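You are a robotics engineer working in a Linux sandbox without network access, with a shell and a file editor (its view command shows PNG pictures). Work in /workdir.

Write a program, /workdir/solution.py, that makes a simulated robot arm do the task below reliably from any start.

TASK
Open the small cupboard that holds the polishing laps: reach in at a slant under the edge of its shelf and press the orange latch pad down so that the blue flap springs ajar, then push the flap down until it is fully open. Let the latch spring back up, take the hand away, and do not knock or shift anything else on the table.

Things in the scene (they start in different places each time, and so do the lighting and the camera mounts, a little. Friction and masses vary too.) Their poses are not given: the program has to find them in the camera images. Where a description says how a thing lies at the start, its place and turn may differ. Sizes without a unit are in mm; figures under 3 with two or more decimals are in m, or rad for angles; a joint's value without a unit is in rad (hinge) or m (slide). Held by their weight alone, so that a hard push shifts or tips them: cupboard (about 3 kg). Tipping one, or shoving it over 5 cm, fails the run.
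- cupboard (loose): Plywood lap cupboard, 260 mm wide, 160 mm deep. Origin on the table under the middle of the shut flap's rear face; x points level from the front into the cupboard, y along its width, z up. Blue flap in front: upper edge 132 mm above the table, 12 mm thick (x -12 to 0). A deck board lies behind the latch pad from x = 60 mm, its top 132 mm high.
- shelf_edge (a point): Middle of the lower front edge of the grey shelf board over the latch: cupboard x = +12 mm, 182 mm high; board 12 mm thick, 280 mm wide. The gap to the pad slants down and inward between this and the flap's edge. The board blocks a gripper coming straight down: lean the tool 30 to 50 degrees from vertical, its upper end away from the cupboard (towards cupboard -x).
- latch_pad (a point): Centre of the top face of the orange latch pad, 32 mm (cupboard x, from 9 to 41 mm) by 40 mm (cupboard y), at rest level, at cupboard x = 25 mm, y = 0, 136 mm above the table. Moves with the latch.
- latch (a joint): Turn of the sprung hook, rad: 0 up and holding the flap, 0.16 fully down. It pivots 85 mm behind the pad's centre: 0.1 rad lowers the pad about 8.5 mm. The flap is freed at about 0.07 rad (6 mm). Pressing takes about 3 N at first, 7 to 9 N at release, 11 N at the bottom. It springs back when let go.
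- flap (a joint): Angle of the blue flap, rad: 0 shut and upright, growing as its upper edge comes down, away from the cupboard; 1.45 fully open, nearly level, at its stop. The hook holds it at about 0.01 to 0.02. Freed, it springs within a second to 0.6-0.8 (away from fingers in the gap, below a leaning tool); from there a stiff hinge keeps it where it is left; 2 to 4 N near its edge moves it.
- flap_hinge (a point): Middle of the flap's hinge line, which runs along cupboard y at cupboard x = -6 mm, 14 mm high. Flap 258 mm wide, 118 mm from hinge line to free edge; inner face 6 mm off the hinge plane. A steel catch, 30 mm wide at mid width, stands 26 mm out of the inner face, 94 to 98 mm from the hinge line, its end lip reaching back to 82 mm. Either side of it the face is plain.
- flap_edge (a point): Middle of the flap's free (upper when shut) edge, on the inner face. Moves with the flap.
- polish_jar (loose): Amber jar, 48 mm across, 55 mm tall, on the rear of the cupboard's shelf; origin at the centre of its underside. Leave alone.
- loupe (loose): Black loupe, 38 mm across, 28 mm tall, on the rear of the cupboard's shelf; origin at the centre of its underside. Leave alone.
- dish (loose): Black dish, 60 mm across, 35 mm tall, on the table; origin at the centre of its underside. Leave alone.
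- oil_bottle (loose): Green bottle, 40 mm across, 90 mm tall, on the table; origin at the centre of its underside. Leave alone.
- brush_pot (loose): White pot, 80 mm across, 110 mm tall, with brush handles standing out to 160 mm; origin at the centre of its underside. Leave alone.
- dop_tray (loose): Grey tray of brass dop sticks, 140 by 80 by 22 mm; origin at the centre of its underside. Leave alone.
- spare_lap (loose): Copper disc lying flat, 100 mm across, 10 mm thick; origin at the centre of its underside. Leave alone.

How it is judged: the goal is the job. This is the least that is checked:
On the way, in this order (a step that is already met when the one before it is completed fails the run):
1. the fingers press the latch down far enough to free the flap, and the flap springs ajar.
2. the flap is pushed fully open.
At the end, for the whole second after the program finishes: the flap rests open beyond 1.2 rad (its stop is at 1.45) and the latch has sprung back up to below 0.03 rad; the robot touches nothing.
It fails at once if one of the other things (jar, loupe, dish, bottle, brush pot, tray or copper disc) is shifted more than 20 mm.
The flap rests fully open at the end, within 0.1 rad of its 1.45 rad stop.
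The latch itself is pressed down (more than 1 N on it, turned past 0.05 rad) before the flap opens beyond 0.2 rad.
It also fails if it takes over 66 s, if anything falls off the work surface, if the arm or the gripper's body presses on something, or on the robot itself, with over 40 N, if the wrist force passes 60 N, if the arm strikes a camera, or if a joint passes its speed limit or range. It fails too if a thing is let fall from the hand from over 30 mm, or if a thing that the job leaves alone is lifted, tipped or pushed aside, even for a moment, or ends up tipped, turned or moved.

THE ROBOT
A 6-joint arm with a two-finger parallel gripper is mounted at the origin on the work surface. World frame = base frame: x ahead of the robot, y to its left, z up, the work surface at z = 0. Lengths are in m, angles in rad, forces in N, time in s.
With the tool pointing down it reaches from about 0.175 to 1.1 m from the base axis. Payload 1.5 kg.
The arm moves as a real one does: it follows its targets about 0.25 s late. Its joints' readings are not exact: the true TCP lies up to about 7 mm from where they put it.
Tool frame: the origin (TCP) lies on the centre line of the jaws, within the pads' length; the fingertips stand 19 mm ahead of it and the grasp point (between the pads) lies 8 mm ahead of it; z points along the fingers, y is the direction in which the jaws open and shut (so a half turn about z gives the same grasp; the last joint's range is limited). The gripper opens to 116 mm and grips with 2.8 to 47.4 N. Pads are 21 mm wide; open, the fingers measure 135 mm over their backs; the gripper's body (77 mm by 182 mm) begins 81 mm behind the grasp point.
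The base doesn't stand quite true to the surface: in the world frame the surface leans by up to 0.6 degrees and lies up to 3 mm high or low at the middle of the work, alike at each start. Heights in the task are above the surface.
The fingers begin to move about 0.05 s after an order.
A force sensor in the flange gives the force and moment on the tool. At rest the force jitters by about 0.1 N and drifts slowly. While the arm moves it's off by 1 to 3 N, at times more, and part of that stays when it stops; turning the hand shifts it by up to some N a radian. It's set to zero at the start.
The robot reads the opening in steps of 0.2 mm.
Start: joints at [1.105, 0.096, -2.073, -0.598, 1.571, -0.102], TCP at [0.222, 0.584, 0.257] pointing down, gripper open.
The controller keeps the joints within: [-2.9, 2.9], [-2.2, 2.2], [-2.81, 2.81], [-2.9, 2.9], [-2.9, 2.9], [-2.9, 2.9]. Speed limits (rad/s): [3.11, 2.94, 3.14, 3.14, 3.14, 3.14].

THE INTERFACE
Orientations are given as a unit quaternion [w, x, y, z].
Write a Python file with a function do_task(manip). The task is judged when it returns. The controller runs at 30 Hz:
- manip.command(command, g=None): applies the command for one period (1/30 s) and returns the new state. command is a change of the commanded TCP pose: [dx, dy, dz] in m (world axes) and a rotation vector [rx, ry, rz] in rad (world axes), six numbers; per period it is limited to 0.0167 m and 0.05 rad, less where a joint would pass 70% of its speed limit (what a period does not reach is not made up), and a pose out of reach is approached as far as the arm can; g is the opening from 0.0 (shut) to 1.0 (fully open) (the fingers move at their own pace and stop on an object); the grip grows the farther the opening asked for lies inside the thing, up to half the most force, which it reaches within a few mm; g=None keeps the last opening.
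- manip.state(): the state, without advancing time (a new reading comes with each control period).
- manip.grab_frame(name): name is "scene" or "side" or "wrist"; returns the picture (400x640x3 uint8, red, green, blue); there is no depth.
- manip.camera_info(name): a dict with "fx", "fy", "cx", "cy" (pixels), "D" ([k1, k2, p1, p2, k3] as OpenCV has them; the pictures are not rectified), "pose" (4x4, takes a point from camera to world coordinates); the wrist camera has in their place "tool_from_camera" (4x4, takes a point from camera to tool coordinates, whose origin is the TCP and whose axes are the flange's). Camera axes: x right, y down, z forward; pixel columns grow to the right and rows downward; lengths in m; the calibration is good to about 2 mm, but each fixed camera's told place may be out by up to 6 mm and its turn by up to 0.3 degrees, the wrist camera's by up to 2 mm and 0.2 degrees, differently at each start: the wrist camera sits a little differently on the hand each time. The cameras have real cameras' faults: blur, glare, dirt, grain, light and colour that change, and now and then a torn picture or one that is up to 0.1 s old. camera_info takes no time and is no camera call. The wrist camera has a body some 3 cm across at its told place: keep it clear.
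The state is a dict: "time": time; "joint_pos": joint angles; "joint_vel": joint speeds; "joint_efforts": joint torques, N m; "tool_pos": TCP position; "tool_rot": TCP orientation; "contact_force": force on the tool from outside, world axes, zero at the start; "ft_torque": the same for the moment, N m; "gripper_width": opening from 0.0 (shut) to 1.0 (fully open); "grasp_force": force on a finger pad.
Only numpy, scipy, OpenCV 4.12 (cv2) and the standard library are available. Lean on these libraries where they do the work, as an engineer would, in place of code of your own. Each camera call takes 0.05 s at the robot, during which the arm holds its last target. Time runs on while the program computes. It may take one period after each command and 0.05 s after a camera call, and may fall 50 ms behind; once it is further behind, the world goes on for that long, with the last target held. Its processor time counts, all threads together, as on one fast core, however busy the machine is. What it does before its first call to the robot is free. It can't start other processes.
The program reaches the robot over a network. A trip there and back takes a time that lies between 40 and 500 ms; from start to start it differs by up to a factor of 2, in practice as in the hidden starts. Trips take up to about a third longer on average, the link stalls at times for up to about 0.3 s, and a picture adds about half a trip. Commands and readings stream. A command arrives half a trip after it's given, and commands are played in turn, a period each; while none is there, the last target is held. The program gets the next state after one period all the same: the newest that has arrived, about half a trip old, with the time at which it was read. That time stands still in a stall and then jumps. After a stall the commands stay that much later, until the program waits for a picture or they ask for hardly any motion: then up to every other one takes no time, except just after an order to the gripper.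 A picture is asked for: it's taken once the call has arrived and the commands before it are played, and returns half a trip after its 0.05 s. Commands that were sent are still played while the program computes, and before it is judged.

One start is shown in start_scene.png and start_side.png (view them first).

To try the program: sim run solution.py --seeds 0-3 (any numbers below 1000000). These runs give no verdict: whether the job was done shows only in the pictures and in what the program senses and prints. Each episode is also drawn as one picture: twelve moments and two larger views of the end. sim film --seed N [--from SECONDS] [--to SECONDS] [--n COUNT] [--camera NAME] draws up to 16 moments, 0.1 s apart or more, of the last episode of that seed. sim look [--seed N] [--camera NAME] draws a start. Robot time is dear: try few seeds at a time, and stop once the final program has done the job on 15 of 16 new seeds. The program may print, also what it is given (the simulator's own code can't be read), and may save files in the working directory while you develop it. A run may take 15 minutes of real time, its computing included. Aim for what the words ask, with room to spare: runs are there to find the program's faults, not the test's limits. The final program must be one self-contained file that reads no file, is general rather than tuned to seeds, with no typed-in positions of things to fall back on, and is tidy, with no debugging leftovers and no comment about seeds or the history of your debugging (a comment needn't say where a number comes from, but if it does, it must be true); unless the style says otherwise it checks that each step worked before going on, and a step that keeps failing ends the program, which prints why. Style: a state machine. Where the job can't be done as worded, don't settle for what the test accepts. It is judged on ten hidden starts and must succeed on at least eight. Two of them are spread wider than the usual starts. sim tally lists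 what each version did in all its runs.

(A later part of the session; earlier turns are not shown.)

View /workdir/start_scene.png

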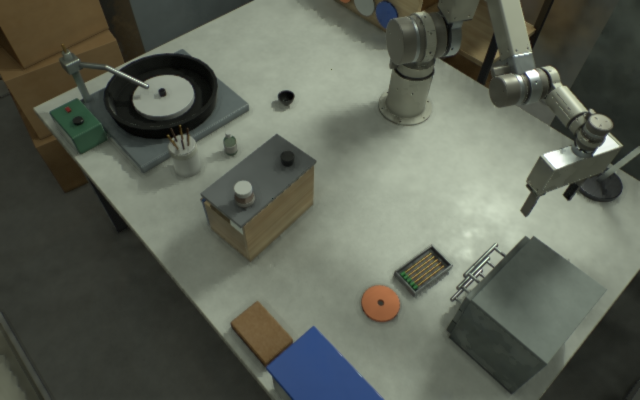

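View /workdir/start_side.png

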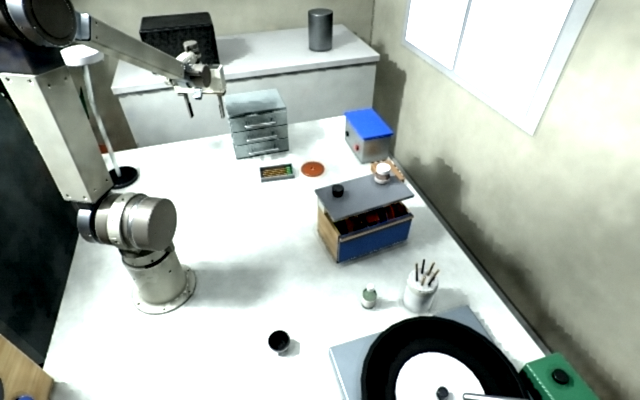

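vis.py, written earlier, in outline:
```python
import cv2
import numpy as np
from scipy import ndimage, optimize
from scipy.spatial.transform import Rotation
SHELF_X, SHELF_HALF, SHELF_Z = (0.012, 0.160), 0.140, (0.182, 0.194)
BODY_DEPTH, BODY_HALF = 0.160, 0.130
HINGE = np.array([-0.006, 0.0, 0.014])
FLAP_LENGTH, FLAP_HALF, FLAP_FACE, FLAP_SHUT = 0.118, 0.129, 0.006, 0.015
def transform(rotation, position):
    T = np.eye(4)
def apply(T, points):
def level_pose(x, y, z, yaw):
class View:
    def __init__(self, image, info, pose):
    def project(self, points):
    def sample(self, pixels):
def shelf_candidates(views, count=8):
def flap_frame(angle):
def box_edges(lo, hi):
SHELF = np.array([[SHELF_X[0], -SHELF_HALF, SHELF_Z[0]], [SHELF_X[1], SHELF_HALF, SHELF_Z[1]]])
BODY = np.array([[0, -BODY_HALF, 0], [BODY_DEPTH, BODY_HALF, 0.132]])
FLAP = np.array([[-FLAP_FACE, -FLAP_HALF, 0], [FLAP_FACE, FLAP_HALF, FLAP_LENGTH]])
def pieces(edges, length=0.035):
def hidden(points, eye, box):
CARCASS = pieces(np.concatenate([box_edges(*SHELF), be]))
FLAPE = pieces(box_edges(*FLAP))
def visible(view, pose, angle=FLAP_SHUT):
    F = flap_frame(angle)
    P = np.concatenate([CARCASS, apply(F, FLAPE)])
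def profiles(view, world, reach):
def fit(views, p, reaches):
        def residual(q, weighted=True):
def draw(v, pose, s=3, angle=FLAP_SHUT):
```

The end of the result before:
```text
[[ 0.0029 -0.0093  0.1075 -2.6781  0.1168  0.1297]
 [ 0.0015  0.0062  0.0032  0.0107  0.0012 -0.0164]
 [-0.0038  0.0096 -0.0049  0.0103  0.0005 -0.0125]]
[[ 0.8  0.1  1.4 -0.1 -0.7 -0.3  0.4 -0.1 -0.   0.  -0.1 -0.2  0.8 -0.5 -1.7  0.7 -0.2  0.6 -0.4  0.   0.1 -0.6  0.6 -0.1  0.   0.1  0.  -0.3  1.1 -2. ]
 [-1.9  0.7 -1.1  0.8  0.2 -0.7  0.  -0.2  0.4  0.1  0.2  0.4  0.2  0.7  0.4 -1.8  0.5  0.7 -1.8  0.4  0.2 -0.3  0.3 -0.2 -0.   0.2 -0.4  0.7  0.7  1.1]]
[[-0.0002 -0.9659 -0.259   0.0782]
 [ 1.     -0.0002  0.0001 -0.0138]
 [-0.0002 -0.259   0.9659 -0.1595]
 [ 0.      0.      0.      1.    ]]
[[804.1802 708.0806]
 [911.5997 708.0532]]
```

```bash
cd /workdir; cat > t2.py <<'E'
import pickle,cv2,numpy as np
r=[]
for f in (422,520,618):
    p,ci,out,LOG=pickle.load(open(f'd/w_{f}.pkl','rb'));im,s=out[2]
    a=(255*(np.mean(im,0)/255)**.6).astype(np.uint8)[140:290,130:380,::-1]
    r.append(cv2.resize(a,None,fx=4,fy=4,interpolation=cv2.INTER_CUBIC))
a=cv2.imread('pics/film_17_7.png')[675:][170:330,100:350]
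r.append(cv2.resize(a[:150],None,fx=4,fy=4,interpolation=cv2.INTER_CUBIC))
cv2.imwrite('m.png',np.vstack([np.hstack(r[:2]),np.hstack(r[2:])]))
E
python3 t2.py
```

View /workdir/m.png

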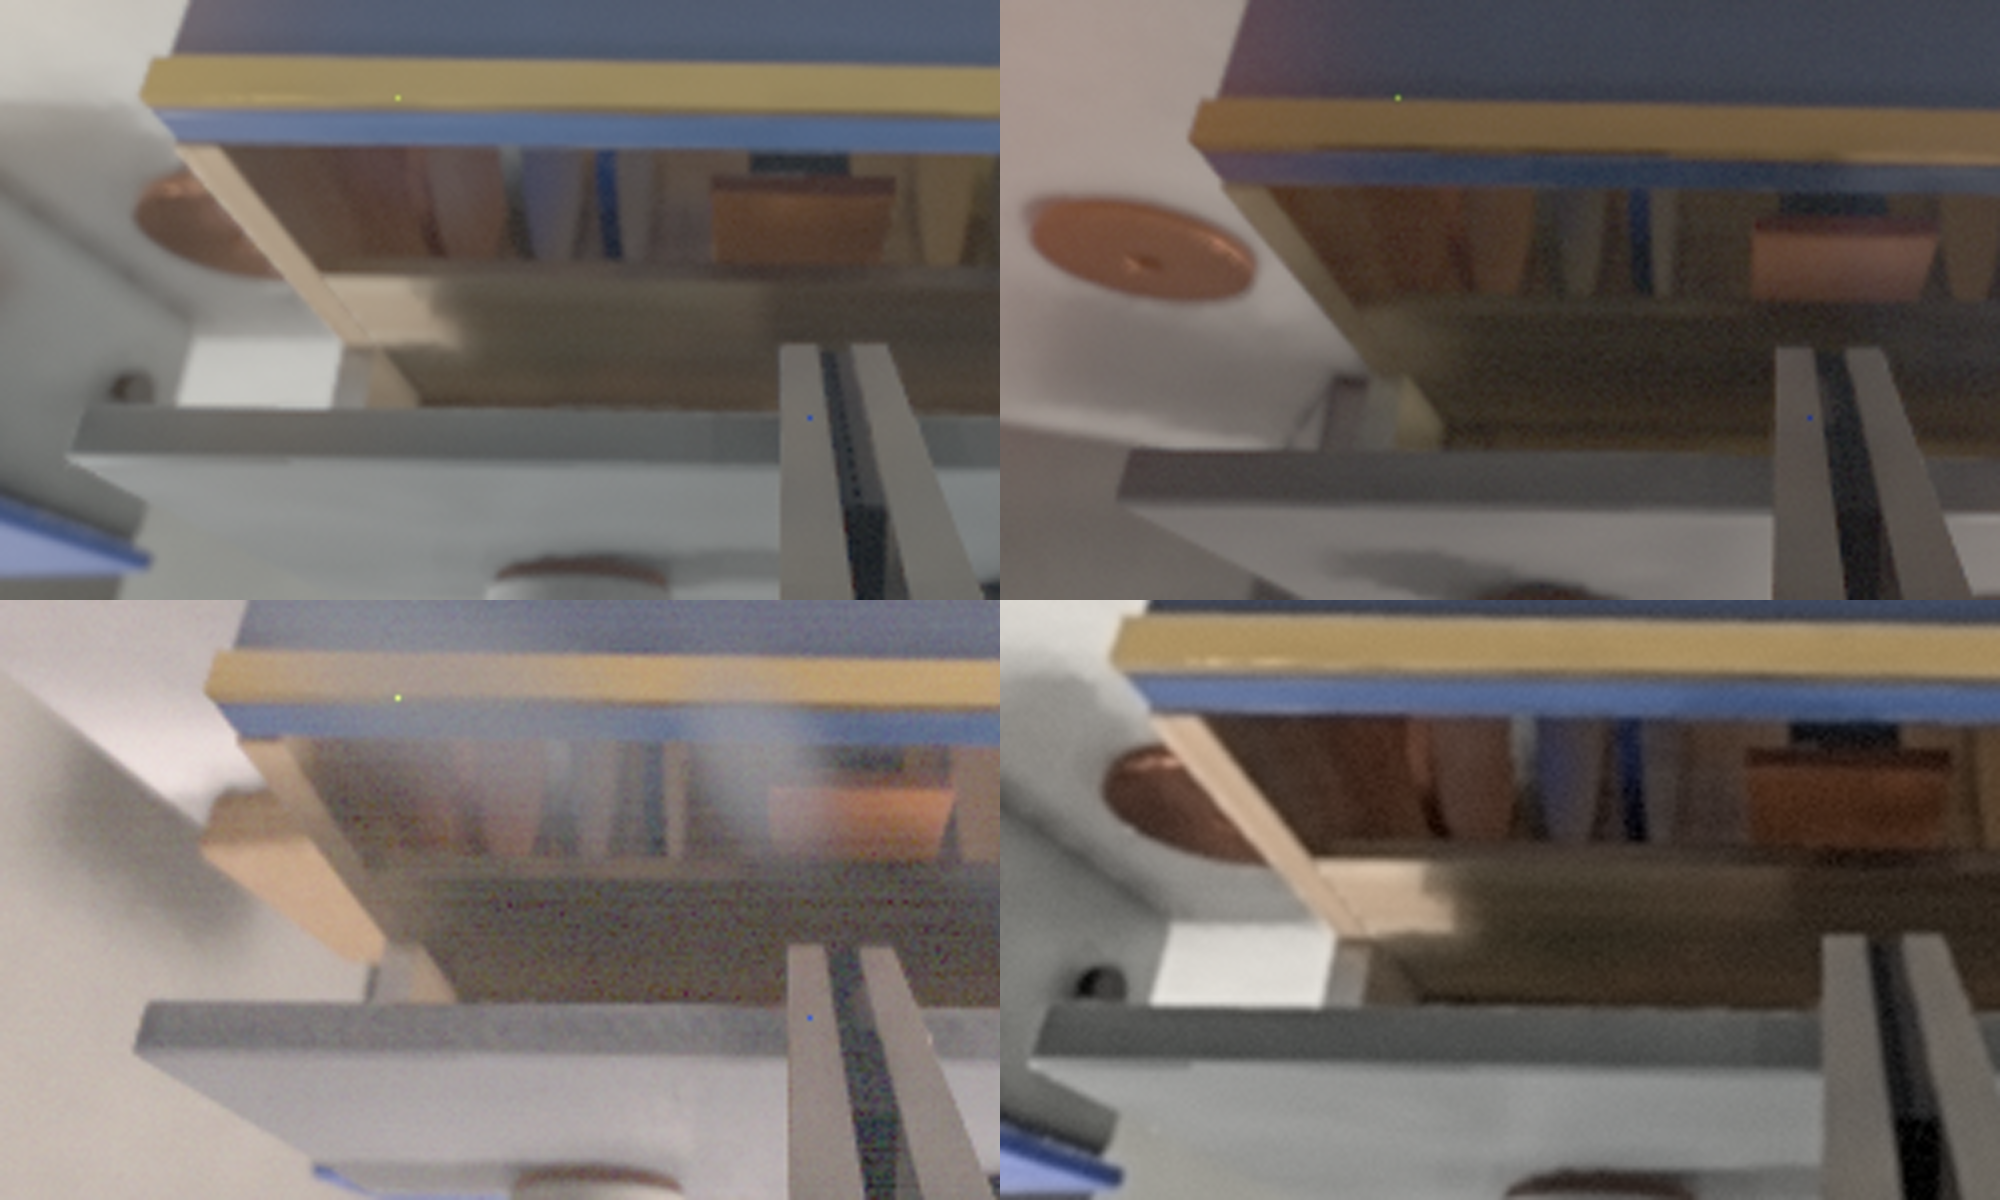

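```bash
cd /workdir; cat > t.py <<'E'
from vis import *
exec(open('mot.py').read())
np.set_printoptions(precision=4,suppress=True,linewidth=170)
names='r0 tx t0 t1 sx sz0 sz1 sxr padz1 fh sh'.split()
m0=np.array([.002,-.009,.108,.118,.012,.183,.1935,.16,.136,.129,.14])
def model(m):
    r0,tx,t0,t1,sx,z0,z1,sxr,pz,fh,sh=m;F=flap_frame(.015)
    fl=lambda *a:apply(F,np.array(a))
    Y=lambda x,z,h,f=lambda *a:np.array(a):(f(x,-h,z),f(x,h,z),7)
    E=[Y(sx,z0,.14),Y(sx,z1,.14),Y(.006,.118,.129,fl),Y(-.006,t1,.129,fl),Y(tx,t0,.129,fl),Y(-.006,r0,.129,fl),(np.array([.009,-.02,.136]),np.array([.009,.02,.136]),2),(np.array([.041,-.02,pz]),np.array([.041,.02,pz]),2),Y(sxr,z1,.14)]
    for s in (-1,1):
        E+=[(fl(-.006,s*fh,.005),fl(-.006,s*fh,.1),3),(np.array([sx,s*sh,z1]),np.array([.16,s*sh,z1]),3),(np.array([.009,s*.02,.136]),np.array([.041,s*.02,.136]),1),(np.array([0,s*.13,.132]),np.array([.09,s*.13,.132]),2)]
    P=[];ids=[]
    for i,(a,b,n) in enumerate(E):
        p=np.linspace(a,b,n+1);P+=zip(p[:-1],p[1:]);ids+=[i]*n
    return np.array(P),np.array(ids)
Vs=[]
for f in (520,618,422):
    p,ci,out,LOG=pickle.load(open(f'd/w_{f}.pkl','rb'))
    for im,s in out:
        v=View(np.mean(im,0),ci,tool_pose(s)@ci['tool_from_camera'])
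        v.log=np.sqrt(cv2.GaussianBlur(v.rgb.astype(np.float32),(0,0),.7))/4
        q,sc=fit([v],p,(12,8,4,3));Vs.append((v,level_pose(*q)))
def T(x,k):
    q=x[len(m0)+6*k:][:6];return Vs[k][1]@transform(Rotation.from_rotvec(q[3:]),q[:3])
x=np.r_[m0,np.zeros(54)]
for reach in (4,3,2,2,2):
    obs=[]
    P,ids=model(x[:len(m0)])
    for k,(v,_) in enumerate(Vs):
        mid,n,off,g=profiles(v,apply(T(x,k),P),reach)
        j=g.argmax(1);st=g.max(1);w=st/(st+.1)*((j>0)&(j<len(off)-1));obs.append((mid+off[j,None]*n,n,w))
    def res(x):
        P,_=model(x[:len(m0)])
        return np.r_[np.concatenate([((Vs[k][0].project(apply(T(x,k),P)).mean(1)-a)*n).sum(1)*w for k,(a,n,w) in enumerate(obs)]),(x[:len(m0)]-m0)/.003*.3]
    o=optimize.least_squares(res,x,loss='cauchy',f_scale=.4,x_scale=.001,max_nfev=20);x=o.x
print(dict(zip(names,(x[:len(m0)]*1000).round(1).tolist())))
for k in range(9): print(apply(T(x,k),np.array([.025,0,.136])),Rotation.from_matrix(T(x,k)[:3,:3]).as_euler('ZYX'))
r=o.fun[:-len(m0)].reshape(9,-1)
for i in range(ids.max()+1): print(i,np.median(r[:,ids==i]).round(2),np.median(abs(r[:,ids==i])).round(2),np.mean([o[2][ids==i] for o in obs]).round(2))
E
python3 t.py
```

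```text
{'r0': 2.1, 'tx': -7.8, 't0': 106.3, 't1': 117.7, 'sx': 10.8, 'sz0': 183.9, 'sz1': 194.6, 'sxr': 160.0, 'padz1': 136.2, 'fh': 128.1, 'sh': 139.5}
[0.5036 0.1148 0.1307] [ 2.0793 -0.0078  0.009 ]
[0.5039 0.1143 0.1308] [ 2.081  -0.007   0.0113]
[0.5039 0.114  0.1307] [ 2.0826 -0.007   0.0114]
[0.6146 0.0632 0.1302] [ 1.3843 -0.009   0.0104]
[0.6147 0.063  0.1299] [ 1.3884 -0.0044  0.0125]
[0.6144 0.0627 0.1299] [ 1.3857 -0.0029  0.011 ]
[0.4294 0.293  0.1289] [ 1.4409 -0.0046  0.0128]
[0.43   0.2922 0.1291] [ 1.4463 -0.0031  0.0163]
[0.4299 0.2919 0.1292] [ 1.4465 -0.0029  0.0148]
0 0.0 0.4 0.77
1 0.01 0.05 0.82
2 0.01 0.03 0.79
3 -0.01 0.38 0.82
4 -0.01 0.03 0.86
5 -0.0 0.06 0.66
6 -0.02 0.03 0.77
7 0.02 0.04 0.71
8 0.0 0.02 0.47
9 0.02 0.03 0.89
10 -0.01 0.03 0.68
11 -0.14 0.14 0.68
12 0.02 0.08 0.81
13 0.01 0.03 0.9
14 0.01 0.17 0.67
15 -0.0 0.09 0.77
16 0.01 0.03 0.87
```

```bash
cd /workdir; cat > solution.py <<'E'
"""Open the lap cupboard: press its latch from under the shelf, then push the flap down.

The cupboard is found by fitting a wire model to the edges in the pictures, first in the
fixed cameras and then, from close by, in the wrist camera. The shut fingers are the tool.
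Lengths are in m, angles in rad, forces in N. Poses are 4x4 matrices.
"""
from itertools import product

import cv2
import numpy as np
from scipy import ndimage, optimize
from scipy.spatial.transform import Rotation

# The cupboard in its own frame; a box is its lowest and its highest corner.
SHELF = np.array([[0.011, -0.140, 0.184], [0.160, 0.140, 0.1945]])    # as it shows in pictures
BODY = np.array([[0.0, -0.130, 0.0], [0.160, 0.130, 0.132]])
PAD = np.array([[0.009, -0.020, 0.136], [0.041, 0.020, 0.136]])
HINGE = np.array([-0.006, 0.0, 0.014])
# The flap in the hinge's frame: x out of its inner face, z towards its free edge.
FLAP = np.array([[-0.006, -0.1285, 0.002], [0.006, 0.1285, 0.118]])
FLAP_TRIM = np.array([[-0.008, -0.129, 0.1065], [-0.008, 0.129, 0.1065]])
FLAP_SHUT, FLAP_AJAR, FLAP_STOP = 0.015, 0.4, 1.45

# The arm: link lengths and ranges, and the shut hand in the tool frame.
SHOULDER_HEIGHT, UPPER_ARM, FOREARM = 0.287, 0.4728, 0.4937
SIDE_OFFSET, WRIST_LINK, TOOL_LINK = 0.064, 0.1686, 0.2224
FLANGE = Rotation.from_matrix([[0, -1, 0], [0, 0, -1], [1, 0, 0]])
JOINT_RANGE = np.array([2.9, 2.2, 2.81, 2.9, 2.9, 2.9])
FINGERTIP = np.array([[0.0105, -0.0095, 0.019], [0.0105, 0.0095, 0.019]])    # the edge that pushes
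HAND_BOXES = np.array([[[-0.012, -0.016, -0.080], [0.012, 0.016, 0.022]],
                       [[-0.040, -0.095, -0.150], [0.040, 0.095, -0.066]]])
RATE = 30

# The way the job is done.
TRAVEL_HEIGHT = 0.40
PRESS_LEAN, PUSH_LEAN, SURVEY_LEAN = np.radians([48, 10, 25])
PRESS_POINT = np.array([0.020, 0.0, 0.136])
FAR_LOOK, NEAR_LOOK, HOVER = 0.110, 0.070, 0.007     # back from the pad, along the slant
PRESS_DEPTHS = (0.010, 0.012, 0.014, 0.016)
SURVEY_POINT = np.array([-0.110, 0.0, 0.215])
PUSH_RADIUS, PUSH_SIDE = 0.100, 0.050                # on the plain face, beside the catch
FREE_FORCE, PRESS_FORCE, STOP_FORCE = 6.0, 16.0, 8.0
MIN_MATCH = 0.35
MAX_TRIES = 3
TIME_LIMIT = 58.0


class StepFailed(Exception):
    """A step did not work; `resume` is the state from which to try again."""

    def __init__(self, reason, resume=None):
        super().__init__(reason)
        self.resume = resume


# ---------------------------------------------------------------- geometry

def transform(rotation, position):
    pose = np.eye(4)
    pose[:3, :3], pose[:3, 3] = rotation.as_matrix(), position
    return pose


def apply(pose, points):
    return points @ pose[:3, :3].T + pose[:3, 3]


def nudge(change):
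    """The pose made of a shift and a rotation vector."""
    return transform(Rotation.from_rotvec(change[3:]), change[:3])


def difference(goal, start):
    """Shift and rotation vector, in world axes, from one pose to another."""
    turn = Rotation.from_matrix(goal[:3, :3] @ start[:3, :3].T)
    return np.r_[goal[:3, 3] - start[:3, 3], turn.as_rotvec()]


def flap_frame(angle):
    return transform(Rotation.from_euler("y", -angle), HINGE)


def forward_kinematics(q):
    base = Rotation.from_euler("z", q[0])
    pitch = np.cumsum([q[1], -q[2], q[3]])
    links = np.array([UPPER_ARM, FOREARM, WRIST_LINK])
    wrist = base.apply([links @ np.sin(pitch), SIDE_OFFSET, SHOULDER_HEIGHT + links @ np.cos(pitch)])
    turn = base * Rotation.from_euler("YZY", [pitch[2], q[4], -q[5]]) * FLANGE
    return transform(turn, wrist + turn.apply([0, 0, TOOL_LINK]))


def inverse_kinematics(pose):
    """Joint angles with elbow and wrist bent as at the start; NaN when out of reach."""
    wrist = apply(pose, np.array([0, 0, -TOOL_LINK]))
    q1 = np.arctan2(wrist[1], wrist[0]) - np.arcsin(SIDE_OFFSET / np.hypot(*wrist[:2]))
    back = Rotation.from_euler("z", -q1)
    pitch, q5, roll = (back * Rotation.from_matrix(pose[:3, :3]) * FLANGE.inv()).as_euler("YZY")
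    out = back.apply(wrist)[0] - WRIST_LINK * np.sin(pitch)
    up = wrist[2] - SHOULDER_HEIGHT - WRIST_LINK * np.cos(pitch)
    bend = np.arccos((out ** 2 + up ** 2 - UPPER_ARM ** 2 - FOREARM ** 2) / (2 * UPPER_ARM * FOREARM))
    q2 = np.arctan2(out, up) - np.arctan2(FOREARM * np.sin(bend), UPPER_ARM + FOREARM * np.cos(bend))
    return np.array([q1, q2, -bend, pitch - q2 - bend, q5, -roll])


def hand_pose(point, lean, roll):
    """Tool pose, in the cupboard's frame, with the lowest part of the fingertips at `point`.

    The hand leans away from the cupboard, camera underneath, and `roll` tips it sideways.
    """
    turn = Rotation.from_euler("YX", [np.pi - lean, roll])
    edge = turn.apply(FINGERTIP)
    low = edge[edge[:, 2].argmin()]
    return transform(turn, point - np.array([low[0], edge[:, 1].mean(), low[2]]))


def slant_pose(back, roll, depth=0.0):
    """Tool pose `back` from the pad along the way in, lowered by `depth`."""
    offset = np.array([-back * np.sin(PRESS_LEAN), 0, back * np.cos(PRESS_LEAN) - depth])
    return hand_pose(PRESS_POINT + offset, PRESS_LEAN, roll)


def push_pose(angle, side, roll, lift=0.0):
    """Tool pose with the fingertips on the flap at `angle`, raised by `lift`."""
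    point = apply(flap_frame(angle), np.array([FLAP[1, 0], side, PUSH_RADIUS]))
    return hand_pose(point + [0, 0, lift], PUSH_LEAN, roll)


def roomiest(cupboard, options, poses_for):
    """The first option that keeps the joints well within their ranges, or else the best."""
    def room(option):
        joints = [inverse_kinematics(cupboard @ pose) for pose in poses_for(option)]
        return min(np.nan_to_num(np.min(JOINT_RANGE - np.abs(joints)), nan=-1.0), 0.15)

    best = max(options, key=room)
    if room(best) < 0.01:
        raise StepFailed("the cupboard stands where the arm cannot reach it")
    return best


# ---------------------------------------------------------------- vision

def box_edges(box):
    corners = np.array(list(product(*box.T)))
    return np.array([(corners[i], corners[i | bit]) for bit in (1, 2, 4) for i in range(8) if not i & bit])


def cut_up(edges, length=0.035):
    """Cut edges into short pieces, leaving out the very short edges."""
    pieces = []
    for a, b in edges:
        points = np.linspace(a, b, round(np.linalg.norm(b - a) / length) + 1)
        pieces += zip(points[:-1], points[1:])
    return np.array(pieces)


CARCASS_EDGES = cut_up([*box_edges(SHELF), *(e for e in box_edges(BODY) if e[:, 0].any() and e[:, 1].all()
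                                             and (e[0, 1] == e[1, 1] or not e[:, 2].any()))])
FLAP_EDGES = cut_up([*box_edges(FLAP), FLAP_TRIM])
PAD_EDGES = np.unique(cut_up(box_edges(PAD), 0.025), axis=0)


def hidden(points, eye, box, frame=np.eye(4)):
    """Whether a box, given in `frame`, lies between each point and the eye."""
    to_box = np.linalg.inv(frame)
    points = apply(to_box, points)
    ray = apply(to_box, eye) - points + 1e-9
    a, b = (box[0] + 0.0005 - points) / ray, (box[1] - 0.0005 - points) / ray
    enter, leave = np.minimum(a, b).max(-1), np.maximum(a, b).min(-1)
    return (enter < leave) & (leave > 0) & (enter < 1)


class View:
    """One picture with its camera; `tool` is the hand's pose if it is the wrist camera's."""

    def __init__(self, image, info, tool=None):
        self.info, self.tool = info, tool
        camera = info["pose"] if tool is None else tool @ info["tool_from_camera"]
        self.eye, self.from_world = camera[:3, 3], np.linalg.inv(camera)
        smooth = cv2.GaussianBlur(image.astype(np.float32), (0, 0), 0.7)
        self.shade = 2.0 * np.sqrt(smooth / (smooth.mean() + 1.0))

    def project(self, points):
        info, (k1, k2, _, _, k3) = self.info, self.info["D"]
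        local = apply(self.from_world, points)
        ray = local[..., :2] / np.maximum(local[..., 2:], 0.02)
        r2 = np.minimum((ray ** 2).sum(-1, keepdims=True), 2.0)
        ray = ray * (1 + r2 * (k1 + r2 * (k2 + r2 * k3)))
        return ray * [info["fx"], info["fy"]] + [info["cx"], info["cy"]]

    def sample(self, pixels):
        return cv2.remap(self.shade, pixels.astype(np.float32), None, cv2.INTER_LINEAR,
                         borderMode=cv2.BORDER_REPLICATE)

    def visible(self, pieces, cupboard, angle):
        """The edge pieces that are in the picture and not behind the cupboard or the hand."""
        world = apply(cupboard, pieces)
        blockers = [(SHELF, cupboard), (BODY, cupboard), (FLAP, cupboard @ flap_frame(angle))]
        if self.tool is not None:
            blockers += [(box, self.tool) for box in HAND_BOXES]
        covered = np.any([hidden(world.mean(1), self.eye, *blocker) for blocker in blockers], axis=0)
        pixels = self.project(world)
        inside = ((pixels > 3) & (pixels < np.array(self.shade.shape[1::-1]) - 4)).all((1, 2))
        return pieces[inside & ~covered]

    def find_edges(self, pieces, reach):
        """Search `reach` pixels to either side of each piece, given in the world, for an edge.

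        Returns the edges' pixels, their normals and their strengths (0 to 1).
        """
        if not len(pieces):
            return np.zeros((0, 2)), np.zeros((0, 2)), np.zeros(0)
        ends = self.project(pieces)
        along = ends[:, 1] - ends[:, 0]
        normal = along[:, ::-1] * [1, -1] / (np.linalg.norm(along, axis=1, keepdims=True) + 1e-9)
        offsets = np.arange(-reach - 1, reach + 1.1, 0.5)
        spots = ends[:, :1] + np.linspace(0.1, 0.9, 8)[:, None] * along[:, None]
        strips = spots[:, :, None] + offsets[:, None] * normal[:, None, None]
        profile = self.sample(strips.reshape(-1, len(offsets), 2)).reshape(len(ends), 8, -1, 3).mean(1)
        step, offsets = np.linalg.norm(profile[:, 4:] - profile[:, :-4], axis=-1), offsets[2:-2]
        strength = step / (step + 0.15) * (step == ndimage.maximum_filter1d(step, 3, axis=1))
        strength[:, [0, -1]] = 0
        best = (strength * np.exp(-0.5 * (offsets / reach) ** 2)).argmax(1)
        return ends.mean(1) + offsets[best, None] * normal, normal, strength[np.arange(len(best)), best]

    def agreement(self, pieces):
        """For each piece, given in the world, how clearly an edge lies right on it (0 to 1)."""
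        at, normal, strength = self.find_edges(pieces, 3)
        miss = ((self.project(pieces).mean(1) - at) * normal).sum(1)
        return strength * np.exp(-0.5 * (miss / 1.2) ** 2)


def fit_cupboard(views, cupboard, reaches, angle=FLAP_SHUT):
    """Draw the wire model onto the pictures' edges. Returns the match (0 to 1) and the pose."""
    model = np.concatenate([CARCASS_EDGES, PAD_EDGES, apply(flap_frame(angle), FLAP_EDGES)])
    seen = [view.visible(model, cupboard, angle) for view in views]
    if sum(map(len, seen)) < 15:
        return 0.0, cupboard
    for reach in reaches:
        found = [view.find_edges(apply(cupboard, pieces), reach) for view, pieces in zip(views, seen)]

        def misses(change):
            pose = cupboard @ nudge(change)
            edges = [((view.project(apply(pose, pieces)).mean(1) - at) * normal).sum(1) * strength
                     for view, pieces, (at, normal, strength) in zip(views, seen, found)]
            return np.concatenate([*edges, np.repeat(pose[2, :2] / 0.05, 6)])    # it stands about level

        change = optimize.least_squares(misses, np.zeros(6), loss="cauchy", f_scale=reach / 6,
                                        x_scale=[1, 1, 1, 7, 7, 7], max_nfev=6).x
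        cupboard = cupboard @ nudge(change)
    scores = [view.agreement(apply(cupboard, pieces)) for view, pieces in zip(views, seen)]
    return np.concatenate(scores).mean(), cupboard


def best_fit(views, guesses, reaches, angle=FLAP_SHUT):
    return max((fit_cupboard(views, guess, reaches, angle) for guess in guesses), key=lambda fit: fit[0])


def shelf_guesses(views, count=6):
    """Cupboard poses under the most shelf-like rectangles in a plan view at the shelf's height."""
    cell, n = 0.004, 280
    corner = np.array([0.0, -n * cell / 2])
    plan = np.dstack([*np.meshgrid(*(corner[:, None] + cell * np.arange(n))), np.full((n, n), SHELF[1, 2])])
    maps = [view.sample(view.project(plan)) for view in views]
    depth, width = np.round((SHELF[1, :2] - SHELF[0, :2]) / cell).astype(int)
    found = []
    for degrees in range(0, 180, 3):
        turn = cv2.getRotationMatrix2D((n / 2, n / 2), degrees, 1)
        score = 0
        for picture in maps:
            turned = cv2.warpAffine(picture, turn, (n, n), borderMode=cv2.BORDER_REPLICATE)
            for axis, side, apart in ((1, (1, width), depth // 2), (0, (depth, 1), width // 2)):
                slope = cv2.blur(cv2.Sobel(turned, -1, axis, 1 - axis, scale=0.25), tuple(np.minimum(side, 7)))
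                slope = cv2.sqrt(cv2.transform(slope * slope, np.ones((1, 3))))
                line = cv2.dilate(cv2.blur(slope / (slope + 0.2), side), np.ones((3, 3)))
                score = score + np.roll(line, apart, axis) + np.roll(line, -apart, axis)
        _, peak, _, at = cv2.minMaxLoc(score)
        found.append((peak, corner + cell * cv2.invertAffineTransform(turn) @ [*at, 1], np.radians(degrees)))
    distinct = []
    for _, centre, yaw in sorted(found, key=lambda item: -item[0]):
        if all(np.linalg.norm(centre - c) > 0.03 or abs(np.sin(yaw - y)) > 0.2 for c, y in distinct):
            distinct.append((centre, yaw))
    to_origin = nudge([-SHELF[:, 0].mean(), 0, 0, 0, 0, 0])
    return [nudge([*centre, 0, 0, 0, yaw + half_turn]) @ to_origin
            for centre, yaw in distinct[:count] for half_turn in (0, np.pi)]


def flap_angle(view, cupboard):
    """The angle at which the flap's outline best fits the picture, and the match (0 to 1)."""
    outer = FLAP_EDGES[FLAP_EDGES[:, :, 2].mean(1) > 0.03]
    angles = np.arange(0.0, FLAP_STOP + 0.1, 0.015)
    scores = []
    for angle in angles:
        pieces = view.visible(apply(flap_frame(angle), outer), cupboard, angle)
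        scores.append(view.agreement(apply(cupboard, pieces)).sum() / max(len(pieces), 12))
    return angles[np.argmax(scores)], max(scores)


# ---------------------------------------------------------------- motion

class Arm:
    """Smooth moves of the commanded pose, with a watch on the force."""

    def __init__(self, manip):
        self.manip = manip
        self.target = self.pose()
        self.bias = np.zeros(3)

    def pose(self):
        state = self.manip.state()
        return transform(Rotation.from_quat(state["tool_rot"], scalar_first=True), state["tool_pos"])

    def force(self):
        return self.manip.state()["contact_force"] - self.bias

    def time(self):
        return self.manip.state()["time"]

    def follow(self, path, seconds, limit=np.inf):
        """Follow `path(0..1)`. Returns False, stopping short, if the force passes `limit`."""
        for phase in np.linspace(0, np.pi, int(seconds * RATE) + 5)[1:]:
            pose = path(0.5 - 0.5 * np.cos(phase))
            self.manip.command(difference(pose, self.target), 0.0)
            self.target = pose
            if np.linalg.norm(self.force()) > limit:
                return False
        return True

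    def move(self, goal, speed=0.12, limit=np.inf):
        """Move in a straight line."""
        start, change = self.target, difference(goal, self.target)

        def path(s):
            turn = Rotation.from_rotvec(s * change[3:]) * Rotation.from_matrix(start[:3, :3])
            return transform(turn, start[:3, 3] + s * change[:3])

        return self.follow(path, max(np.linalg.norm(change[:3]) / speed, np.linalg.norm(change[3:]) / 0.5), limit)

    def swing(self, goal):
        """Move every joint evenly, so that the wrist turns the way its range allows."""
        start, end = inverse_kinematics(self.target), inverse_kinematics(goal)
        seconds = np.max(np.abs(end - start) / [0.35, 0.35, 0.35, 0.55, 0.55, 0.55])
        self.follow(lambda s: forward_kinematics(start + s * (end - start)), seconds)

    def settle(self):
        """Wait until the commands sent are played and the arm is still. Returns the mean force."""
        self.manip.grab_frame("wrist")    # returns only once the commands before it are played
        start, still = self.time(), {}
        while len(still) < 4 and self.time() < start + 1.5:
            state = self.manip.command(np.zeros(6))
            if state["time"] > start + 0.25 and np.abs(state["joint_vel"]).max() < 0.01:
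                still[state["time"]] = self.force()
        return np.mean(list(still.values()) or [self.force()], axis=0)

    def rest(self):
        """Settle while touching nothing; zero the force and take the pose read as the target."""
        self.bias = self.bias + self.settle()
        self.target = self.pose()

    def view(self, name):
        image = self.manip.grab_frame(name)
        return View(image, self.manip.camera_info(name), self.pose() if name == "wrist" else None)


# ---------------------------------------------------------------- the job

class Job:
    """The state machine. Each state is a method that returns the next state, or None at the end."""

    def __init__(self, manip):
        self.arm = Arm(manip)
        self.cupboard = None
        self.angle = FLAP_SHUT
        self.press_roll = self.push_roll = self.push_side = 0.0
        self.way_out = None    # a clear pose to withdraw to while the fingers are near the cupboard

    def run(self):
        state, failures = self.find_cupboard, {}
        while state is not None:
            try:
                if self.arm.time() > TIME_LIMIT:
                    raise StepFailed("out of time")
                state = state()
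            except StepFailed as failure:
                name = state.__name__
                failures[name] = failures.get(name, 0) + 1
                self.withdraw()
                if failure.resume is None or failures[name] >= MAX_TRIES:
                    print(f"Giving up in {name}: {failure}")
                    return
                print(f"Trying again after {name}: {failure}")
                state = failure.resume
        print(f"Done: the flap rests at {self.angle:.2f} rad and the hand is clear.")

    def withdraw(self):
        if self.way_out is not None:
            for pose in self.way_out:
                self.arm.move(pose, 0.08)
            self.way_out = None

    def slant(self, back, depth=0.0):
        return self.cupboard @ slant_pose(back, self.press_roll, depth)

    def on_flap(self, angle, lift=0.0):
        return self.cupboard @ push_pose(angle, self.push_side, self.push_roll, lift)

    def find_cupboard(self):
        views = [self.arm.view(name) for name in ("scene", "side")]
        match, pose = best_fit(views, shelf_guesses(views), (4, 3))
        if match < MIN_MATCH:
            raise StepFailed(f"no cupboard in the fixed cameras (match {match:.2f})", self.find_cupboard)
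        self.cupboard = pose
        self.press_roll = roomiest(pose, np.radians([0, 6, -6, 12, -12]), lambda roll: [
            slant_pose(FAR_LOOK, roll), slant_pose(0.0, roll, PRESS_DEPTHS[-1])])
        self.push_roll, self.push_side = roomiest(
            pose, product(np.radians([0, 10, -10, 20, -20]), (PUSH_SIDE, -PUSH_SIDE)),
            lambda option: [push_pose(angle, option[1], option[0]) for angle in (FLAP_AJAR, FLAP_STOP)])
        return self.approach

    def approach(self):
        above, goal = self.arm.target.copy(), self.slant(FAR_LOOK)
        above[2, 3] = TRAVEL_HEIGHT
        self.arm.move(above, 0.15)
        above = goal.copy()
        above[2, 3] = TRAVEL_HEIGHT
        self.arm.swing(above)
        self.arm.move(goal, 0.15)
        self.arm.rest()
        if np.linalg.norm(difference(goal, self.arm.target)) > 0.01:
            raise StepFailed("the hand did not arrive in front of the cupboard", self.approach)
        return self.sight_latch

    def sight_latch(self):
        """Fit the cupboard in the wrist camera from two distances; the fits must agree."""
        self.arm.move(self.slant(FAR_LOOK))
        self.arm.rest()
        guesses = [self.cupboard @ nudge([0.5 * up, side, 0.87 * up, 0, 0, 0])
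                   for up in np.linspace(-0.018, 0.018, 7) for side in (-0.008, 0.008)]
        match, far = best_fit([self.arm.view("wrist")], guesses, (8, 4, 2))
        if match < MIN_MATCH:
            raise StepFailed(f"the wrist camera does not see the cupboard (match {match:.2f})", self.sight_latch)
        self.cupboard = far
        self.arm.move(self.slant(NEAR_LOOK))
        self.arm.rest()
        match, near = fit_cupboard([self.arm.view("wrist")], far, (4, 3, 2))
        apart = np.linalg.norm(apply(near, PRESS_POINT) - apply(far, PRESS_POINT))
        if match < MIN_MATCH or apart > 0.003:
            raise StepFailed(f"two sightings of the pad disagree ({apart * 1000:.1f} mm)", self.sight_latch)
        self.cupboard = near
        return self.reach_in

    def reach_in(self):
        self.way_out = [self.slant(HOVER), self.slant(NEAR_LOOK)]
        self.arm.move(self.slant(NEAR_LOOK))
        clear = self.arm.move(self.slant(HOVER), 0.03, FREE_FORCE)
        force = self.arm.settle()
        if not clear or np.linalg.norm(force) > FREE_FORCE:
            self.way_out = self.way_out[1:]
            raise StepFailed("the fingers met something on the way in", self.sight_latch)
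        self.arm.bias = self.arm.bias + force
        return self.press_latch

    def press_latch(self):
        self.arm.move(self.slant(0.0), 0.02, PRESS_FORCE)
        for depth in PRESS_DEPTHS:
            self.arm.move(self.slant(0.0, depth), 0.008, PRESS_FORCE)
            force = self.arm.settle()[2]
            angle, match = flap_angle(self.arm.view("wrist"), self.cupboard)
            if angle > FLAP_AJAR / 2 and match > MIN_MATCH and force > 1.0:
                self.angle = angle
                return self.release_latch
            if force > PRESS_FORCE - 3.0:
                break
        raise StepFailed(f"the flap stayed shut under a press of {force:.1f} N", self.survey)

    def release_latch(self):
        self.withdraw()
        return self.survey

    def survey(self):
        """Stand back and see how far the flap is open; that decides what comes next."""
        self.arm.move(self.cupboard @ hand_pose(SURVEY_POINT, SURVEY_LEAN, self.push_roll))
        self.arm.rest()
        view = self.arm.view("wrist")
        _, pose = fit_cupboard([view], self.cupboard, (6, 4), flap_angle(view, self.cupboard)[0])
        _, pose = fit_cupboard([view], pose, (3, 2), flap_angle(view, pose)[0])
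        angle, match = flap_angle(view, pose)
        if match < MIN_MATCH:
            raise StepFailed(f"the flap cannot be made out (match {match:.2f})", self.survey)
        self.cupboard, self.angle = pose, angle
        if angle < FLAP_AJAR / 2:
            return self.sight_latch
        if angle < FLAP_STOP - 0.05:
            return self.push_flap
        return None

    def push_flap(self):
        """Follow the flap's arc to near its stop, then feel for the stop in small steps."""
        start, near_stop = min(self.angle, 1.3) - 0.12, FLAP_STOP - 0.07
        self.way_out = [self.on_flap(start, 0.07)]
        self.arm.move(self.on_flap(start, 0.07))
        self.arm.move(self.on_flap(start, 0.01), 0.06)
        self.arm.rest()
        self.arm.move(self.on_flap(start), 0.04)
        if not self.arm.follow(lambda s: self.on_flap(start + s * (near_stop - start)), 3.0, STOP_FORCE + 2.0):
            raise StepFailed("the flap met resistance before its stop", self.survey)
        self.way_out = [self.on_flap(near_stop, 0.12)]
        for angle in np.arange(near_stop, FLAP_STOP + 0.07, 0.015):
            self.arm.move(self.on_flap(angle), 0.01, STOP_FORCE)
            if np.linalg.norm(self.arm.settle()) > STOP_FORCE - 2.0:
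                break
        self.withdraw()
        return self.survey


def do_task(manip):
    Job(manip).run()
E
cat > hook.py <<'E'

import pickle as _pk
class _Spy:
    def __init__(s,m): s.m=m; s.log=[]; s.frames=[]; s.ev=[]; s.job=None
    def command(s,c,g=None):
        st=s.m.command(c,g); s.log.append((s.name,st,s.job.arm.target,s.job.arm.bias,s.job.cupboard)); return st
    def state(s): return s.m.state()
    def camera_info(s,n): return s.m.camera_info(n)
    def grab_frame(s,n): return s.m.grab_frame(n)
def do_task(manip):
    global flap_angle,best_fit
    np.set_printoptions(precision=4,suppress=True,linewidth=160)
    spy=_Spy(manip); job=Job(spy); spy.job=job; spy.name=''
    for n in 'find_cupboard approach sight_latch reach_in press_latch release_latch survey push_flap'.split():
        def w(f=getattr(job,n),n=n):
            spy.name=n; spy.ev.append('\n%.1f %s'%(manip.state()['time'],n)); return f()
        w.__name__=n; setattr(job,n,w)
    def view(name):
        im=manip.grab_frame(name); t=job.arm.pose() if name=='wrist' else None
        spy.frames.append((spy.name,name,im,manip.camera_info(name),t,job.cupboard)); return View(im,manip.camera_info(name),t)
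    job.arm.view=view
    fa,bf,se=flap_angle,best_fit,job.arm.settle
    def flap_angle(*a):
        r=fa(*a); spy.ev.append('a=%.3f(%.2f)'%r); return r
    def best_fit(*a):
        r=bf(*a); spy.ev.append('fit %.2f %s yaw %.2f'%(r[0],r[1][:3,3],np.arctan2(r[1][1,0],r[1][0,0]))); return r
    def settle():
        f=se()
        if spy.name in('reach_in','press_latch','push_flap'): spy.ev.append('F%.1f'%np.linalg.norm(f))
        return f
    job.arm.settle=settle
    try: job.run()
    finally:
        print(' '.join(spy.ev).strip(),'| rolls',np.degrees([job.press_roll,job.push_roll]),job.push_side)
        k='d/r_%d.pkl'%(manip.camera_info('side')['pose'][0,3]*1e6); print(k)
        _pk.dump((spy.log,spy.frames),open(k,'wb'))
E
cat > t.py <<'E'
from solution import *
import glob,pickle,time
np.set_printoptions(precision=4,suppress=True,linewidth=170)
q0=np.array([1.105, 0.096, -2.073, -0.598, 1.571, -0.102]);print(forward_kinematics(q0)[:3,3],inverse_kinematics(forward_kinematics(q0)))
for f in sorted(glob.glob('d/fix*')):
    d=pickle.load(open(f,'rb'))
    V=[View(d[n][1][0],d[n][0]) for n in ('scene','side')]
    t=time.process_time();r=sorted([fit_cupboard(V,g,(4,3)) for g in shelf_guesses(V)],key=lambda r:-r[0])
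    print(round(time.process_time()-t,2),r[0][1][:3,3],Rotation.from_matrix(r[0][1][:3,:3]).as_euler('ZYX'),np.array([x[0] for x in r[:4]]))
for f in (520,618,422):
    p,ci,out,LOG=pickle.load(open(f'd/w_{f}.pkl','rb'));C=nudge([*p[:3],0,0,p[3]])
    for im,s in out:
      for i in im:
        v=View(i,ci,transform(Rotation.from_quat(s["tool_rot"], scalar_first=True), s["tool_pos"]))
        t=time.process_time()
        r=sorted([fit_cupboard([v],C @ nudge([0.5 * up, side, 0.87 * up, 0, 0, 0]),(8,4,2)) for up in np.linspace(-0.018, 0.018, 7) for side in (-0.008, 0.008)],key=lambda r:-r[0])
        print(round(time.process_time()-t,2),apply(r[0][1],np.array([.025,0,.136])),np.array([x[0] for x in r]).round(2),np.array(flap_angle(v,r[0][1])))
# transit clearance / reach
up=forward_kinematics(q0);up[2,3]=.4;a=inverse_kinematics(up);lo=[]
for x,y,yaw in product((.36,.4,.45,.55,.72),(-.06,.15,.33),(.9,1.15,1.6,2.25)):
    C=nudge([x,y,0,0,0,yaw])
    try:
        r=roomiest(C, np.radians([0, 6, -6, 12, -12]), lambda roll: [slant_pose(FAR_LOOK, roll), slant_pose(0.0, roll, PRESS_DEPTHS[-1])])
        o=roomiest(C, product(np.radians([0, 10, -10, 20, -20]), (PUSH_SIDE, -PUSH_SIDE)),lambda option: [push_pose(angle, option[1], option[0]) for angle in (FLAP_AJAR, FLAP_STOP)])
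    except StepFailed: print(x,y,yaw,'unreachable');continue
    g=C@slant_pose(FAR_LOOK,r);g[2,3]=.4;b=inverse_kinematics(g)
    lo.append(min(forward_kinematics(a+s*(b-a))[2,3] for s in np.linspace(0,1,20)))
    sv=inverse_kinematics(C@hand_pose(SURVEY_POINT,SURVEY_LEAN,o[0]))
    if r or o[0]: print(x,y,yaw,np.degrees([r,o[0]]),o[1],(JOINT_RANGE-abs(b)).min().round(2),(JOINT_RANGE-abs(sv)).min().round(2))
print(min(lo))
E
python3 t.py
```

```text
[0.2221 0.5844 0.2572] [ 1.105  0.096 -2.073 -0.598  1.571 -0.102]
0.78 [ 0.5262 -0.016  -0.0057] [1.9307 0.003  0.001 ] [0.578  0.4308 0.299  0.2783]
0.71 [ 0.5251  0.1577 -0.0045] [ 1.4759 -0.0023 -0.0053] [0.6023 0.4582 0.4032 0.3463]
0.75 [ 0.5199  0.095  -0.0106] [ 2.0952 -0.0056 -0.0049] [0.6356 0.4597 0.3913 0.3293]
0.91 [ 0.5056  0.0757 -0.0023] [1.2197 0.0027 0.0054] [0.5741 0.4521 0.2939 0.2821]
0.83 [ 0.422   0.2706 -0.0035] [1.452  0.0116 0.0024] [0.5905 0.4518 0.277  0.2644]
0.78 [0.5381 0.0832 0.0011] [ 1.6013  0.0116 -0.0027] [0.6067 0.4797 0.3116 0.2679]
0.74 [ 0.6197  0.0415 -0.0011] [ 1.3968  0.003  -0.0085] [0.5431 0.451  0.3388 0.2962]
0.88 [ 0.6228  0.1096 -0.0056] [ 1.1259 -0.0108 -0.0005] [0.6588 0.5514 0.4891 0.4244]
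0.75 [0.4002 0.2012 0.0012] [ 1.3276 -0.0056 -0.0032] [0.5902 0.4583 0.3281 0.2977]
0.95 [ 0.4828 -0.0087 -0.0039] [1.8087 0.0185 0.0041] [0.6108 0.462  0.2509 0.2495]
0.77 [ 0.5337  0.2836 -0.0093] [ 1.7247 -0.0011  0.0049] [0.5827 0.4878 0.2815 0.2734]
0.94 [ 0.6645  0.1311 -0.    ] [ 1.7538  0.0082 -0.005 ] [0.5661 0.4198 0.2554 0.2527]
0.32 [0.5035 0.1151 0.1304] [0.72 0.71 0.58 0.57 0.41 0.38 0.37 0.36 0.35 0.35 0.34 0.32 0.32 0.3 ] [0.015  0.7536]
0.38 [0.5034 0.115  0.1305] [0.72 0.71 0.57 0.57 0.39 0.38 0.35 0.34 0.34 0.33 0.33 0.33 0.29 0.28] [0.015 0.748]
0.33 [0.5034 0.1145 0.1303] [0.73 0.71 0.54 0.53 0.36 0.35 0.32 0.31 0.3  0.28 0.28 0.26 0.25 0.25] [0.015  0.7435]
0.26 [0.5034 0.1144 0.1304] [0.73 0.71 0.53 0.52 0.36 0.34 0.32 0.31 0.3  0.29 0.28 0.26 0.25 0.24] [0.015  0.7372]
0.25 [0.5035 0.1145 0.1301] [0.71 0.71 0.51 0.51 0.32 0.3  0.29 0.28 0.27 0.26 0.26 0.26 0.25 0.25] [0.015  0.7243]
0.29 [0.5037 0.1145 0.1303] [0.7  0.65 0.51 0.5  0.31 0.3  0.29 0.28 0.28 0.27 0.27 0.27 0.25 0.25] [0.015 0.704]
0.42 [0.6144 0.0638 0.1298] [0.63 0.42 0.41 0.36 0.34 0.34 0.34 0.34 0.33 0.29 0.25 0.24 0.23 0.21] [0.015  0.6836]
0.35 [0.6146 0.0638 0.1297] [0.63 0.55 0.43 0.38 0.35 0.35 0.33 0.32 0.31 0.26 0.24 0.21 0.19 0.18] [0.015  0.6768]
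0.25 [0.6144 0.0632 0.1298] [0.6  0.42 0.37 0.35 0.33 0.32 0.31 0.3  0.3  0.26 0.25 0.25 0.25 0.24] [0.015  0.6288]
0.25 [0.6143 0.0631 0.1301] [0.59 0.41 0.36 0.36 0.35 0.32 0.31 0.29 0.29 0.26 0.26 0.24 0.22 0.21] [0.015  0.6253]
0.24 [0.614  0.0632 0.1296] [0.57 0.39 0.38 0.38 0.35 0.34 0.31 0.28 0.28 0.27 0.25 0.24 0.23 0.22] [0.015  0.5832]
0.24 [0.614  0.0631 0.1298] [0.59 0.41 0.38 0.37 0.36 0.36 0.35 0.28 0.28 0.27 0.27 0.27 0.24 0.23] [0.015  0.5796]
0.32 [0.4289 0.293  0.1289] [0.7  0.69 0.55 0.55 0.45 0.41 0.4  0.34 0.32 0.28 0.25 0.25 0.25 0.19] [0.015  0.7818]
0.21 [0.429  0.2932 0.1288] [0.7  0.69 0.55 0.54 0.45 0.41 0.4  0.37 0.35 0.28 0.26 0.26 0.25 0.2 ] [0.015  0.7809]
0.24 [0.4287 0.2922 0.1293] [0.67 0.51 0.38 0.35 0.34 0.31 0.3  0.29 0.28 0.27 0.26 0.26 0.21 0.18] [0.015  0.7857]
0.26 [0.4286 0.2921 0.1295] [0.67 0.51 0.36 0.35 0.33 0.3  0.3  0.29 0.28 0.26 0.26 0.24 0.2  0.19] [0.015  0.7792]
0.24 [0.4287 0.2918 0.1295] [0.66 0.53 0.49 0.34 0.33 0.29 0.29 0.29 0.27 0.27 0.26 0.24 0.2  0.19] [0.015  0.7598]
0.25 [0.429  0.2918 0.1295] [0.67 0.52 0.52 0.33 0.31 0.31 0.29 0.28 0.28 0.27 0.25 0.24 0.21 0.2 ] [0.015  0.7592]
0.36 -0.06 0.9 [-12. -10.] -0.05 0.56 0.25
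0.36 -0.06 1.15 [-6.  0.] -0.05 0.62 0.24
0.36 0.15 0.9 unreachable
0.36 0.15 1.15 [-12. -20.] -0.05 0.41 0.26
0.36 0.15 1.6 [-6.  0.] -0.05 0.58 0.22
0.36 0.33 0.9 unreachable
0.36 0.33 1.15 unreachable
0.36 0.33 1.6 [-6.  0.] -0.05 0.43 0.2
0.4 -0.06 0.9 [-12.   0.] -0.05 0.57 0.17
0.4 -0.06 1.15 [-6.  0.] -0.05 0.64 0.28
0.4 0.15 0.9 unreachable
0.4 0.15 1.15 [-12. -10.] -0.05 0.44 0.2
0.4 0.33 0.9 [-12.   0.] -0.05 0.17 0.05
0.4 0.33 1.15 [-12.   0.] -0.05 0.28 0.1
0.45 -0.06 0.9 [-6.  0.] -0.05 0.52 0.23
0.45 0.15 0.9 [-12.   0.] -0.05 0.32 0.07
0.45 0.15 1.15 [-6.  0.] -0.05 0.4 0.17
0.45 0.33 0.9 [-12.   0.] -0.05 0.24 0.13
0.45 0.33 1.15 [-6.  0.] 0.05 0.3 0.19
0.3773988295422742
```

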